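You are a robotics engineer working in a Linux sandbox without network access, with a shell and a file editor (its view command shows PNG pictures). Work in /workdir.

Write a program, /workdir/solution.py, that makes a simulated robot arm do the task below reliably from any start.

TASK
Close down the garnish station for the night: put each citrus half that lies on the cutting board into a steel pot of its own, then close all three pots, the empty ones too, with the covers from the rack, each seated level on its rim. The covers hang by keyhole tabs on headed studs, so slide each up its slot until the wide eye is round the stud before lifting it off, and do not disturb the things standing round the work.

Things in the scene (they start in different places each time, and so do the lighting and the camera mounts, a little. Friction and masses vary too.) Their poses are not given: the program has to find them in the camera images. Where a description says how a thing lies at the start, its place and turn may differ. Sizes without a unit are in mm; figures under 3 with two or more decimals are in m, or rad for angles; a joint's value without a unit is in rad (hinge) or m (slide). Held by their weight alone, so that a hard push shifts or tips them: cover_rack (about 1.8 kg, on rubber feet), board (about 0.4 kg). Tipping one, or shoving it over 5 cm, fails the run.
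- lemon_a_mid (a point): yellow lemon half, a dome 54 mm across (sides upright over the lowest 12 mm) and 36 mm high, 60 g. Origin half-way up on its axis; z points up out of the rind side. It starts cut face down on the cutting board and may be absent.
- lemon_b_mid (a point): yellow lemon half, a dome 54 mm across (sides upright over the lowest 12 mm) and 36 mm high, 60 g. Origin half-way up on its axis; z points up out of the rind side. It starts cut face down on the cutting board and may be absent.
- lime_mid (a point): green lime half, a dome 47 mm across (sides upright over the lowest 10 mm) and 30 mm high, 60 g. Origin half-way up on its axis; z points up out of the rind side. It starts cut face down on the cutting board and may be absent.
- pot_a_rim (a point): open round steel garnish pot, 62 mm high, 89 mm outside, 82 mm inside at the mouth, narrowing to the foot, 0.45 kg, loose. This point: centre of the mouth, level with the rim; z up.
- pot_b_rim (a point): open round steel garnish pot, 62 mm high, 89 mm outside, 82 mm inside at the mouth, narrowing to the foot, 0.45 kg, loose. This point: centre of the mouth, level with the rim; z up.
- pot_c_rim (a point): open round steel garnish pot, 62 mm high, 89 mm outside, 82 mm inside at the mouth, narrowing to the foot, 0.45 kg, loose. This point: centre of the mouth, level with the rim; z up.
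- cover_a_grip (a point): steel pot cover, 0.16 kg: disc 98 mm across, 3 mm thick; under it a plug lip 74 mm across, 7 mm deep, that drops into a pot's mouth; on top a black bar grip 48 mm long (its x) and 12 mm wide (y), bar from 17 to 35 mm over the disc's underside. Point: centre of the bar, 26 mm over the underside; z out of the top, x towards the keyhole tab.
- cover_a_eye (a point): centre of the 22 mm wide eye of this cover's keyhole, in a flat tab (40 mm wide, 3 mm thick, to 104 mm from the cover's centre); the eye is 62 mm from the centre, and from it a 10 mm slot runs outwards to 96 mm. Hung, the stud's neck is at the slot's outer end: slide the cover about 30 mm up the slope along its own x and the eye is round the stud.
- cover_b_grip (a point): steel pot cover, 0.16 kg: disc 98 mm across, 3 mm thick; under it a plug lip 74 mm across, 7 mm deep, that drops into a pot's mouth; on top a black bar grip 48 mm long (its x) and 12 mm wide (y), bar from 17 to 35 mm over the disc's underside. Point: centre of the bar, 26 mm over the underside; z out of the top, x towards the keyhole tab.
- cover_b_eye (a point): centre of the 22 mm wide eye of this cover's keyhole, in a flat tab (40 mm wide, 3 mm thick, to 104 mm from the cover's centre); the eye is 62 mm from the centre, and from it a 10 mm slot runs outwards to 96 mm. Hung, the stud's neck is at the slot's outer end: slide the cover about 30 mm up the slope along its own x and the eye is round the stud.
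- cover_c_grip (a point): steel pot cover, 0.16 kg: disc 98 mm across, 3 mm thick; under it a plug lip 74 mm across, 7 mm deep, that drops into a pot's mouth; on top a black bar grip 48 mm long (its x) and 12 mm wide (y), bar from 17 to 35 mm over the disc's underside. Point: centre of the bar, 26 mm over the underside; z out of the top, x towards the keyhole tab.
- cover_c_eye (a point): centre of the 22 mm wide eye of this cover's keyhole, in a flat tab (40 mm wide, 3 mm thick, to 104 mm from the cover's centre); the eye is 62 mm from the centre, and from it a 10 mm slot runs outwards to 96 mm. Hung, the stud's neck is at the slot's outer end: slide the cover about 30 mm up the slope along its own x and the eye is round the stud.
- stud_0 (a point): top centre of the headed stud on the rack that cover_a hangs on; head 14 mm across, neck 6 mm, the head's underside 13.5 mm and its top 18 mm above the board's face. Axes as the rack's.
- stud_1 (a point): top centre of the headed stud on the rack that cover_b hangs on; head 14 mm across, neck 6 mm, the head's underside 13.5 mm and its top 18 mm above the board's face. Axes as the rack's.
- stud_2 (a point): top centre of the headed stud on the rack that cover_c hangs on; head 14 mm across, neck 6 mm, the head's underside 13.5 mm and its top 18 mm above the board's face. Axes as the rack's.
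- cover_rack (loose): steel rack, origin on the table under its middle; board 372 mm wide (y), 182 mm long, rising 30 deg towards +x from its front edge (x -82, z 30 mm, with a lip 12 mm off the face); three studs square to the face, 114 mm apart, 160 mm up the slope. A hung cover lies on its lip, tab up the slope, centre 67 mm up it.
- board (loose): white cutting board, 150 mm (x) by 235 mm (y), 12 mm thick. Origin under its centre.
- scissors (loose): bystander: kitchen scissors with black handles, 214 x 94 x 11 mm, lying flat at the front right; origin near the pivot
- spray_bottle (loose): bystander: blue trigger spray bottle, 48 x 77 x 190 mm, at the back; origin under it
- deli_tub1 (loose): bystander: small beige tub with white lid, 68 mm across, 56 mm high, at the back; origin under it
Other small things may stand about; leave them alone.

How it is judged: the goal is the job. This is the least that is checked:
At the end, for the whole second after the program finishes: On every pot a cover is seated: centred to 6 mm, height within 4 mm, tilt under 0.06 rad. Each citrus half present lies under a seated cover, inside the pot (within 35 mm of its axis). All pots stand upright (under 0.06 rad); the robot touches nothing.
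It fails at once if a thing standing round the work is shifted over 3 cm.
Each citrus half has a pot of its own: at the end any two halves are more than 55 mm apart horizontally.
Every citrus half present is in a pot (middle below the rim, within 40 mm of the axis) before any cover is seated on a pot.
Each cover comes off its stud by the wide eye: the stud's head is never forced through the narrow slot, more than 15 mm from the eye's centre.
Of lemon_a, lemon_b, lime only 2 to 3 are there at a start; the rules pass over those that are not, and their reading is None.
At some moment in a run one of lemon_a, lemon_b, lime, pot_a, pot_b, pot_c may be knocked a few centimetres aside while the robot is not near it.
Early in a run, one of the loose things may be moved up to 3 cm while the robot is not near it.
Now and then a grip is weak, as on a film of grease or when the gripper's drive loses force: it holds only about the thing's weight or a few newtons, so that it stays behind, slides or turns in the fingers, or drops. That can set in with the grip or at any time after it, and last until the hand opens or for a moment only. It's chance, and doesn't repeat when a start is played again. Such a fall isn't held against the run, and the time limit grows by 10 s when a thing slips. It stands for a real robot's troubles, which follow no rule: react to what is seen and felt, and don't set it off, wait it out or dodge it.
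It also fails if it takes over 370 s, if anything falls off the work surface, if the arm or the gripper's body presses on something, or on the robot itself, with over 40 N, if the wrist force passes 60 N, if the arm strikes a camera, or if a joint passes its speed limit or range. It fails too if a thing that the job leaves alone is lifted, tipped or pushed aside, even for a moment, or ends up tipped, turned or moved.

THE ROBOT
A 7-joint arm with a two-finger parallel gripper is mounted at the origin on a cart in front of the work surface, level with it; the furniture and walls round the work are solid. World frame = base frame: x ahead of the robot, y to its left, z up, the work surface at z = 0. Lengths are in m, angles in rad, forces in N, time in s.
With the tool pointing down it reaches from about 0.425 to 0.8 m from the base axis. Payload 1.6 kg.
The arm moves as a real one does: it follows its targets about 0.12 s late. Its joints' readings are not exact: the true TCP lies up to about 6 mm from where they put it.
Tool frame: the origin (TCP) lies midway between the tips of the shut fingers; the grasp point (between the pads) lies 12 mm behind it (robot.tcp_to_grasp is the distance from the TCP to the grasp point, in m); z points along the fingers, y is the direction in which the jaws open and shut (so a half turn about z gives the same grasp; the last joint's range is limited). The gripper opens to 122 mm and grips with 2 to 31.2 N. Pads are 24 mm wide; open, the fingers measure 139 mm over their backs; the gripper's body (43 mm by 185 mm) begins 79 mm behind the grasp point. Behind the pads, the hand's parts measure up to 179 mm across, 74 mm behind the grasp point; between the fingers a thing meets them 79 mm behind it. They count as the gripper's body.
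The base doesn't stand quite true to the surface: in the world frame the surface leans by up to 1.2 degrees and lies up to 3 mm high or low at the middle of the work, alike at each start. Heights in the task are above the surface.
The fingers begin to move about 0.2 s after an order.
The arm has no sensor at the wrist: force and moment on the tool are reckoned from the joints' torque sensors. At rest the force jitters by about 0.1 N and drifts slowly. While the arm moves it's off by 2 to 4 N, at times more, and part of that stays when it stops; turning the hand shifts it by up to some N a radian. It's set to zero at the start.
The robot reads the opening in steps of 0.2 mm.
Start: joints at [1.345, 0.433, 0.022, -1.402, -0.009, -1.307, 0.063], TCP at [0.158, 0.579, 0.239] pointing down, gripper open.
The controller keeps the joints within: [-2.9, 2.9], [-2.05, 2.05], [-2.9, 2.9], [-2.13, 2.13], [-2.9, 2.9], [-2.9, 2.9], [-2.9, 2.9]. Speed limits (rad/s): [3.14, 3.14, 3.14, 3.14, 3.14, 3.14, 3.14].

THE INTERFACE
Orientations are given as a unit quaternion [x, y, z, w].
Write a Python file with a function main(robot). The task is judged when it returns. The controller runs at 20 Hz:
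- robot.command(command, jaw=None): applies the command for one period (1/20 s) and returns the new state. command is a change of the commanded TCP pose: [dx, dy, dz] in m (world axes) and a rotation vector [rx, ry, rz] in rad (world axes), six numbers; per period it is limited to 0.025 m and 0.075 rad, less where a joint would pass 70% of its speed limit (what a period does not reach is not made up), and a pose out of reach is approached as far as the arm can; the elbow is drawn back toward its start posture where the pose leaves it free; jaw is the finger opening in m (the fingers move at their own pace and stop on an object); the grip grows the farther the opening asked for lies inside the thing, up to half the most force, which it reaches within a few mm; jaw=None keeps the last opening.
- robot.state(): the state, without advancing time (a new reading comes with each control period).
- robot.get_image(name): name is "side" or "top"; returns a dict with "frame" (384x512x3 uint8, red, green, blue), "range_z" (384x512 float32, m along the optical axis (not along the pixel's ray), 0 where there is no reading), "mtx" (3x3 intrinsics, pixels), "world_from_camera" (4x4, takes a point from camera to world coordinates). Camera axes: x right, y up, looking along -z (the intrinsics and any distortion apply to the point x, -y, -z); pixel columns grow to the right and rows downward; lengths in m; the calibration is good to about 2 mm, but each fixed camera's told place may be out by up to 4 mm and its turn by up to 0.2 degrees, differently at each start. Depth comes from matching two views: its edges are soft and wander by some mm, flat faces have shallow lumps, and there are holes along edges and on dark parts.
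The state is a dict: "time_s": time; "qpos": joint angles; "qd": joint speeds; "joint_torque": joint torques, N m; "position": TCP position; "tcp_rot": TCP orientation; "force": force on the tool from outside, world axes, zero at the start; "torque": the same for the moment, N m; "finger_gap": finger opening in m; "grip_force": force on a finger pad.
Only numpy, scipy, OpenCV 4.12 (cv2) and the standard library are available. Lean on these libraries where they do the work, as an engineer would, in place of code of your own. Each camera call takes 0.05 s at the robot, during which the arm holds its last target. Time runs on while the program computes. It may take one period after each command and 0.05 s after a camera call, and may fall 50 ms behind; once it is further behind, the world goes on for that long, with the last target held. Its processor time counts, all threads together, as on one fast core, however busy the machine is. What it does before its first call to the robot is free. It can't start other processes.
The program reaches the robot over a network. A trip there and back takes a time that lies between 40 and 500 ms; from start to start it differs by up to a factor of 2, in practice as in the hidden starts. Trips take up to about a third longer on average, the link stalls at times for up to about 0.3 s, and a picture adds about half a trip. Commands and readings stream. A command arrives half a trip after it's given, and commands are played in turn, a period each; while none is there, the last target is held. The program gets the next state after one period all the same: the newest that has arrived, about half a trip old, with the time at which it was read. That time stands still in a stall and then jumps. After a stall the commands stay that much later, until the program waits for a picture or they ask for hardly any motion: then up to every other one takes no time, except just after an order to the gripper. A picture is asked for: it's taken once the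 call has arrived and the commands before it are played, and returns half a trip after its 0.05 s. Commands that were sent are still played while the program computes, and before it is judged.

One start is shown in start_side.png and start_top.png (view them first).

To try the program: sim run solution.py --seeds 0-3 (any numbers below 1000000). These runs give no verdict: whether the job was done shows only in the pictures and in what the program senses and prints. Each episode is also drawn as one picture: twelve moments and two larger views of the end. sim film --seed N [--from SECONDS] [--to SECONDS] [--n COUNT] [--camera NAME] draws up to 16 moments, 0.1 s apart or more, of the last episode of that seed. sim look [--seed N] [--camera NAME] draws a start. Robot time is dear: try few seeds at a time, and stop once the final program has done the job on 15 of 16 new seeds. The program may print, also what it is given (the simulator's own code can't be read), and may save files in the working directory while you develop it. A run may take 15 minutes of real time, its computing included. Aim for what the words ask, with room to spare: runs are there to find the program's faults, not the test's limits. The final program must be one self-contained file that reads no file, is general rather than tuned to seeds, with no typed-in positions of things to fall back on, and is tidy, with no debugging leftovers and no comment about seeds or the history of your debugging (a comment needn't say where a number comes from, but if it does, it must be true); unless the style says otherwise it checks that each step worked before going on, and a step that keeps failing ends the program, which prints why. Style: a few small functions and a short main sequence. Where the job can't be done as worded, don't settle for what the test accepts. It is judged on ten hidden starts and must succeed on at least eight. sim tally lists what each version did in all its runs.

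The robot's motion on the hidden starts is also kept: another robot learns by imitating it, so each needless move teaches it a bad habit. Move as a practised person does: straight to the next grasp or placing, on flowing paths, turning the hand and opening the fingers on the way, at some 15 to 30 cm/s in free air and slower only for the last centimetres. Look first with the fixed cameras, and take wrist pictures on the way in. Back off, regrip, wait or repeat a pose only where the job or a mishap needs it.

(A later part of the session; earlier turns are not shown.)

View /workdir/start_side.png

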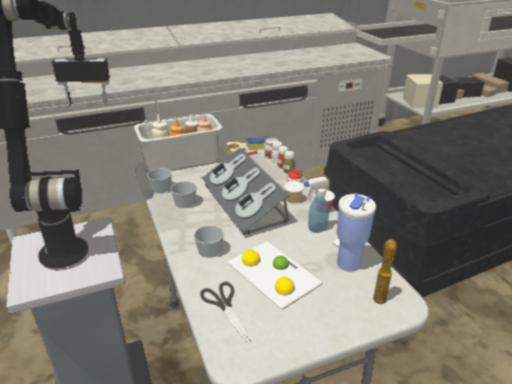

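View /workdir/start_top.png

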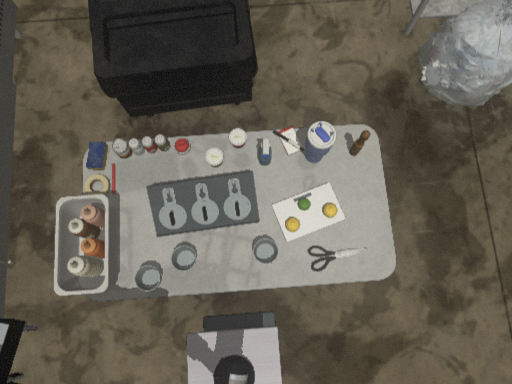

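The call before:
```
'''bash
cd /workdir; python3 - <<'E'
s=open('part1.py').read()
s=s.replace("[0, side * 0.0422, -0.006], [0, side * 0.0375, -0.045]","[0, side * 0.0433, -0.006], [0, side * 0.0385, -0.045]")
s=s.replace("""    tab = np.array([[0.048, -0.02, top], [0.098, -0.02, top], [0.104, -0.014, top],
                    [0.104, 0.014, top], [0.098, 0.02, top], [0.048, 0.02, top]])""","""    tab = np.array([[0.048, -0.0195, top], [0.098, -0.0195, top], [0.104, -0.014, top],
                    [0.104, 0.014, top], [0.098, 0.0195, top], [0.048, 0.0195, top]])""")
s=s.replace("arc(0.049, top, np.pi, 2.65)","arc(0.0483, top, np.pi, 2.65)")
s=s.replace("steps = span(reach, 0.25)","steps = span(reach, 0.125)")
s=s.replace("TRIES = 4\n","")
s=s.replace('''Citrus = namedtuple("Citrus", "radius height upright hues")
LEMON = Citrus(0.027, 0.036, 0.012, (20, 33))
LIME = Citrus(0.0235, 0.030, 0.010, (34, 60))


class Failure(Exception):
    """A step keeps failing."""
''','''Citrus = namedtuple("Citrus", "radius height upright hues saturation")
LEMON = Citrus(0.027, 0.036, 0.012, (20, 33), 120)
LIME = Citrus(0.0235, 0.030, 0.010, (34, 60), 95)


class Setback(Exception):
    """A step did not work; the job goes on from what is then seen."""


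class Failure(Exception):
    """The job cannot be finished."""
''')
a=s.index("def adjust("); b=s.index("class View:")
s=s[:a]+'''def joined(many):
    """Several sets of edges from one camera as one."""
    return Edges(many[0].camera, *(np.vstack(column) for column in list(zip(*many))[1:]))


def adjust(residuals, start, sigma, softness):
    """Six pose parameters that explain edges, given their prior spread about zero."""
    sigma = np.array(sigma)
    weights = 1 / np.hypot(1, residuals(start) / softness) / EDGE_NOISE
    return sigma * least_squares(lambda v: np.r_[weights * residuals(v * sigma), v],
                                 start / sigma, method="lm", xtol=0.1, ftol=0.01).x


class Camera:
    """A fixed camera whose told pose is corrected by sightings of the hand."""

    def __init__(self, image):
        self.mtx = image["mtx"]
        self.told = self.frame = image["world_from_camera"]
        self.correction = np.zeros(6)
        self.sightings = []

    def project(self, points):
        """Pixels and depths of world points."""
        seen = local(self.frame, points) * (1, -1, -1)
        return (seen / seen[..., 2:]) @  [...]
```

```text
the covers were not found on the rack
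0.30 0.99 3 [ -1.6  -2.4   1.8 -10.2  -3.8  -2.7  -5. ] [100.   92.2  74.5] [642.2 111.6  -0.1] [76.
0.28 0.69 3 [-1.  -0.9 -1.7  0.2 -1.2  0.9] [100. 100. 100.] [635.5 -72.3  -3.1] [85.1 51.8]
0.28 0.68 3 [ 0.9 -1.7 -5.2 -1.8 -2.3  2. ] [84.1 82.4 76.5] [630.4  22.    3.1] [90.6 58.3]
0.28 0.73 2 [ 3.2  3.4 -4.2 -2. ] [100.   92.2] [608.8  38.3  -0.9] [88.2 41.2]
0.27 0.75 2 [ 0.8 -2.9  0.1  1.4] [100.   88.2] [629.3  51.5  -1.6] [93.8  9.6]
0.24 0.82 2 [-3.2  0.4 -3.1  0.6] [100. 100.] [641.1 108.4  -7.9] [87.8 72.2]
the covers were not found on the rack
0.30 0.77 3 [-3.   1.8 -1.6 -1.9 -0.  -3.6] [100.   96.1  95.5] [651.2  58.2   3.7] [79.4  5.5]
0.25 0.67 2 [-0.3 -0.6 -1.4  1.3  0.6] [100.   96.1] [652.2  93.3   0.5] [93.3 74.1]
0.22 0.76 2 [ 0.7  4.   3.2 -1.9] [95.5 84.3] [630.6  97.8  -3.7] [82.7 36. ]
0.30 0.67 3 [-1.3  0.4  1.7  0.  -1.9 -2.2] [100.  98.  98.] [615.4  45.9  -6.5] [96.2 78.9]
0.28 0.67 3 [-3.3 -3.2 -0.3 -1.1 -1.  -3. ] [100.  100.   90.2] [624.8 132.2  -3.6] [95.9 40.8]
0.28 0.72 3 [-2.   1.3 -0.6  0.6  0.5  0.1] [100.  100.   96.1] [645.2 -17.8  -0. ] [97.1 74.8]
0.25 0.98 2 [-2.2 -1.3 -0.3  1. ] [100.   88.2] [624.3 107.5  -0.1] [77.7 69.3]
0.28 0.70 3 [-0.  -0.4 -2.8 -3.1  0.8  0.5] [100.  100.   86.3] [649.3  94.1  -2.8] [97.1 50.1]
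0.24 0.64 2 [ 1.6 -2.8 -3.1  0.2] [100. 100.] [619.7  90.7  -3.7] [91.6 67.1]
0.29 0.59 3 [-1.3 -2.   1.4 -2.6 -4.  -0.7] [100.   96.1  82.4] [648.9 101.6  -2.7] [84.4 47. ]
seed 0: ran (81.08 s, 4.87 s of it while the program computed)
  peaks (forces smoothed over 0.04 s; joint_speed as a share of its limit): {'wrist_N': 4.41, 'joint_speed': 0.37}
  printed:
    t6.8  a[421.3 -94.6  59.3] b[414.9 101.6  59.6] c[373.  261.1  60.1] R[606.4  38.7  -6.6] loose [ 538.2 -381.4   26.2] [ 578.  -283.9   24.9] [0, 0, 0]
    Setback: a citrus half was no longer where it had been.
    t13.1  a[420.9 -97.2  61.3] b[414.2  98.4  61.8] c[372.1 256.1  63.1] R[605.3  36.   -4.6] loose [ 538.2 -381.9   26.5] [0, 0, 0]
    t17.4  loose [ 538.2 -382.2   27.2] [0, 1, 0]
    t22.0  loose [0, 1, 0]
    t26.4  loose [1, 1, 0]
      t29.1 stud [ 0.8 -0.7]  lowered True 1.4s df [-0.6 -0.2 -0. ] dp [-0.  0.  1.] yaw -1.1
       seat a  [-0.5  1.2  0.2] 0.023 0.67;  t40.1 stud [ 0.6 -0.6]   seat a  [-0.5  1.2  0.2] 0.023 0.63;  lowered True 1.4s df [-1.2  0.1 -1. ] dp [-0.1  0.2  0.7] yaw -1.0
       seat a  [-1.   0.9 -0.2] 0.029 0.61;   seat b  [-0.   0.   0.7] 0.000 0.58;  t50.7 stud [4.1 0.1]   seat a  [-1.3  0.9 -1. ] 0.049 0.63;   seat b  [-0.7 -0.  -0.8] 0.010 0.69;  lowered True 1.4s df [-0.1  0.7 -1.5] dp [ 0.1 -0.3  0.5] yaw -0.1
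       seat a NO [-1.5  0.9 -1.2] 0.062 0.63;   seat b  [-0.4  0.  -0.9] 0.013 0.73;   seat c  [-0.6 -1.5 -0.8] 0.022 0.85;t58.7  LOSTa loose [1, 1, 0]
       seat b  [-0.3 -0.1 -0.8] 0.014 0.69;   seat c  [-0.5 -1.7 -1. ] 0.026 0.83;t61.2  LOSTa loose [1, 1, 0]
       seat a NO [-1.8  0.7 -1.3] 0.079 0.62;   seat b  [-0.3 -0.2 -1.1] 0.015 0.80;   seat c  [-0.4 -1.7 -1.2] 0.024 0.88;t66.5  LOSTa loose [1, 1, 0]
       seat b  [-0.3 -0.2 -1.1] 0.015 0.83;   seat c  [-0.4 -1.7 -1.2] 0.024 0.87;t70.0  LOSTa loose [1, 1, 0]
       seat b  [ 0.3 -0.2 -0.9] 0.006 0.67;   seat c  [-0.6 -2.6 -0.4] 0.025 0.82;   seat b  [-0.6 -0.2 -1.1] 0.027 0.82;   seat c  [-0.5 -1.7 -1.3] 0.027 0.87;  regrip [-2.1 -0.  -3.3  0.  49.7  0. ]  lowered True 1.4s df [ 0.5  0.9 -0.9] dp [ 0.2 -0.6  0.8] yaw -1.1
       seat a  [-0.3  1.1 -0.6] 0.030 0.70;   seat b  [ 0.1 -0.2 -0.6] 0.018 0.66;   seat c  [-0.5 -1.7 -1.5] 0.027 0.78;Done: the citrus is in the pots and all three covers are seated.
    key 0.32588
seed 1: ran (63.93 s, 2.92 s of it while the program computed)
  peaks (forces smoothed over 0.04 s; joint_speed as a share of its limit): {'wrist_N': 3.22, 'joint_speed': 0.3}
  printed:
    t5.8  a[ 431.2 -142.5   59.6] b[448.2  55.6  58.6] c[414.1 308.9  58.6] R[645.2 105.7  -7.6] loose [ 522.5 -290.4   24.9] [ 557.  -398.8   26. ] [ 588.5 -322.7   25.6] [0, 0, 0]
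    t11.5  b[448.8  53.   61. ] c[415.  304.8  61.3] R[645.5 102.6  -5.5] loose [ 557.2 -399.5   25.8] [ 588.5 -323.6   25.3] [0, 0, 0]
    t16.9  loose [ 557.3 -399.6   25.6] [ 588.6 -323.6   25.1] [0, 0, 1]
    t21.6  loose [ 557.1 -399.9   26. ] [0, 0, 1]
    t25.7  loose [ 557.2 -400.1   25.8] [0, 1, 1]
    t29.7  loose [0, 1, 1]
    t33.6  loose [1, 1, 1]
      t36.1 stud [0.1 0.1]t39.3  b[389.2 140.7  63.3] loose [1, 1, 1]
      lowered True 1.2s df [-2.9  0.7  0.2] dp [0.1 0.5 0.8] yaw 0.1
       seat a  [ 0.   0.  -0.3] 0.000 0.56;  t45.9 stud [ 0.1 -0. ]   seat a  [ 0.2 -0.4 -2.2] 0.008 0.63;  lowered True 1.2s df [-1.6 -2.   0.1] dp [-0.4  1.1  0.8] yaw 0.1
       seat a  [ 0.2 -0.4 -2.1] 0.008 0.62;   seat b  [-0. -0. -0.] 0.000 0.68;  t55.2 stud [0.1 0.1]   seat a  [ 0.2 -0.4 -2.1] 0.008 0.61;   seat b  [-0.3  1.  -1.6] 0.033 0.63;  lowered True 1.2s df [-1.  -1.4 -1.2] dp [ 0.2 -0.4  0.8] yaw 0.2
       seat a  [-0.2 -0.1 -2.6] 0.027 0.66;   seat b  [-0.3  1.  -1.6] 0.033 0.64;   seat c  [-0.  -0.   0.4] 0.000 0.57;Done: the citrus is in the pots and all three covers are seated.
    key 0.32808
seed 2: stopped at 111.54 s: the program stopped with an error, or used up its computing time (111.54 s, 7.26 s of it while the program computed)
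  peaks (forces smoothed over 0.04 s; joint_speed as a share of its limit): {'wrist_N': 26.64, 'joint_speed': 0.35}
  printed:
    Traceback (most recent call last):
      File "/workdir/dev.py", line 52, in main
        print('key',r.key); pickle.dump(r.log,open('/workdir/data/run_%s.pkl'%r.key,'wb'))
                            ~~~~~~~~~~~^^^^^^^^^^^^^^^^^^^^^^^^^^^^^^^^^^^^^^^^^^^^^^^^^^^
    OSError: [Errno 27] File too large
    t6.5  a[ 413.9 -130.    58. ] b[427.4  52.8  57.8] c[442.2 210.   56.9] R[627.3  20.2  -6.6] loose [ 616.3 -360.9   22.6] [ 554.6 -414.7   27.5] [ 569.5 -292.8   24.7] [0, 0, 0]
    Setback: a citrus half was no longer where it had been.
    t14.1  b[427.5  49.8  60.7] c[442.3 206.4  59.9] loose [ 616.4 -361.6   22.5] [ 553.9 -415.6   27.8] [0, 0, 0]
    t19.3  loose [ 616.4 -361.6   22.1] [ 554.1 -415.7   27.3] [0, 0, 1]
    t25.0  loose [ 554.1 -416.5   26.4] [0, 0, 1]
    t29.8  loose [ 554.  -416.9   26.6] [0, 1, 1]
    t34.4  loose [0, 1, 1]
    t38.4  loose [1, 1, 1]
      t41.1 stud [-0.3 -0.9]  lowered True 1.3s df [-0.2  0.  -0. ] dp [0.  0.2 0.7] yaw -0.7
       seat a  [ 0.  -0.  -0.8] 0.000 0.53;  t51.2 stud [ 4.3 -0.1]   seat a  [ 0.1  1.3 -0.3] 0.049 0.60;t54.5  c[392.7 260.4  63.6] loose [1, 1, 1]
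      regrip [  5.3  -0.   -2.7  -0.  -80.    0. ]  lowered False 6.5s df [-0.3 -0.1 10.7] dp [ 0.  -3.5  1.2] yaw -0.9
    Setback: a cover's lip did not go into the pot.
       seat a NO [-0.1  1.2 -1. ] 0.052 0.59;t64.3  LOSTa LOSTb loose [1, 1, 1]
       seat a NO [ 12.4 178.7  -0.3] 0.012 0.66;   seat b  [-1.3 -2.3 -0.3] 0.012 0.66;   seat c NO [  31.6 -213.9   -0.3] 0.012 0.66;   seat a NO [-0.3 -0.4 -1.4] 0.061 0.49;   seat c NO [  18.9 -393.    -1.4] 0.061 0.49;   seat b  [-1.5 -2.2  1.1] 0.041 0.60;t68.2  LOSTa LOSTb loose [1, 1, 1]
       seat b NO [-1.6 -2.8  4.2] 0.024 0.54;t71.7  LOSTa LOSTb loose [1, 1, 1]
      lowered True 1.3s df [1.7 1.  0.7] dp [-0.1 -0.2  0.6] yaw -0.7
       seat b NO [ 78.1 362.8  72.7] 0.429 0.55;   seat c NO [111.  151.3  72.7] 0.429 0.55;   seat a  [ 0.  -0.  -1.1] 0.000 0.51;Setback: the fingers met something on the way to a cover.
       seat a  [-0.7  0.8 -1.4] 0.033 0.49;   seat b NO [-3. -3.  0.] 0.121 0.52;   seat c NO [  29.6 -215.4    0. ] 0.121 0.52;   seat a  [-0.7  0.8 -1.2] 0.033 0.51;   seat a  [-0.7  0.8 -1.3] 0.033 0.53;  regrip [-0.9 -0.  -0.2  0.  77.3 -0. ]  lowered True 1.4s df [-1.2 -0.3 -0.3] dp [1.6 1.3 0.6] yaw -0.9
       seat a  [-0.7  0.8 -1.7] 0.033 0.59;   seat b  [-0.4  0.3  1. ] 0.020 0.55;  t103.8 stud [1.3 0.8]   seat a  [-0.7  0.8 -1.7] 0.033 0.49;   seat b  [0.5 0.5 1. ] 0.024 0.57;  lowered True 1.3s df [-0.4 -0.4  0.2] dp [-0.5  0.7  0.6] yaw 0.1
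       seat a  [-0.7  0.8 -1.9] 0.033 0.49;   seat b  [0.4 0.3 0. ] 0.013 0.58;   seat c  [-0.  0.  0.] 0.000 0.77;Done: the citrus is in the pots and all three covers are seated.
    key 0.31306
seed 3: ran (66.24 s, 2.76 s of it while the program computed)
  peaks (forces smoothed over 0.04 s; joint_speed as a share of its limit): {'wrist_N': 3.49, 'joint_speed': 0.41}
  printed:
    t5.9  a[460.9 -64.3  58.6] b[460.8  61.9  58.3] c[533.5 281.6  55. ] R[635.7 -68.4  -7.2] loose [ 446.1 -326.7   29.4] [ 407.3 -454.1   30.2] [ 485.6 -386.4   26.6] [0, 0, 0]
    t11.7  b[462.   60.3  60. ] c[535.  279.1  57. ] loose [ 407.4 -454.4   30. ] [ 485.6 -386.8   27. ] [0, 0, 0]
    t16.6  loose [ 407.3 -454.4   29.4] [ 485.7 -387.    26.5] [0, 0, 1]
    t21.4  loose [ 407.2 -455.    29.9] [0, 0, 1]
    t26.2  loose [ 407.2 -455.    29.9] [0, 1, 1]
    t30.6  loose [0, 1, 1]
    t34.9  b[445.7 107.3  61. ] loose [1, 1, 1]
      t37.4 stud [1.7 0.1]  lowered True 1.3s df [ 0.2 -0.6  0.6] dp [-0.1  0.4  1. ] yaw 1.0
       seat a  [-0.2  0.2 -1.4] 0.009 0.71;t45.3  b[444.8 109.9  60.8] loose [1, 1, 1]
      t47.9 stud [0.9 0.3]   seat a  [-0.2  0.2 -1.3] 0.009 0.69;  lowered True 1.3s df [-0.1  0.2 -0.4] dp [-0.   0.1  0.6] yaw -0.3
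       seat a  [-0.7  0.1 -1.4] 0.015 0.70;   seat b  [-0.7  0.7 -0.3] 0.014 0.68;  t57.5 stud [2.  0.1]   seat a  [-0.7  0.2 -2.4] 0.036 0.74;   seat b  [-0.7  0.7 -0.3] 0.014 0.74;  lowered True 1.3s df [ 1.2 -0.1 -0.3] dp [-0.   0.1  0.5] yaw -0.3
       seat a  [-0.9  0.5 -2.6] 0.044 0.76;   seat b  [-0.7  0.7 -0.3] 0.014 0.73;Done: the citrus is in the pots and all three covers are seated.
    key 0.32846
seed 0 drawn, picture: /workdir/pics/film_23_0.png
seed 1 drawn, picture: /workdir/pics/film_23_1.png
seed 2 drawn, picture: /workdir/pics/film_23_2.png
seed 3 drawn, picture: /workdir/pics/film_23_3.png
4 run
```

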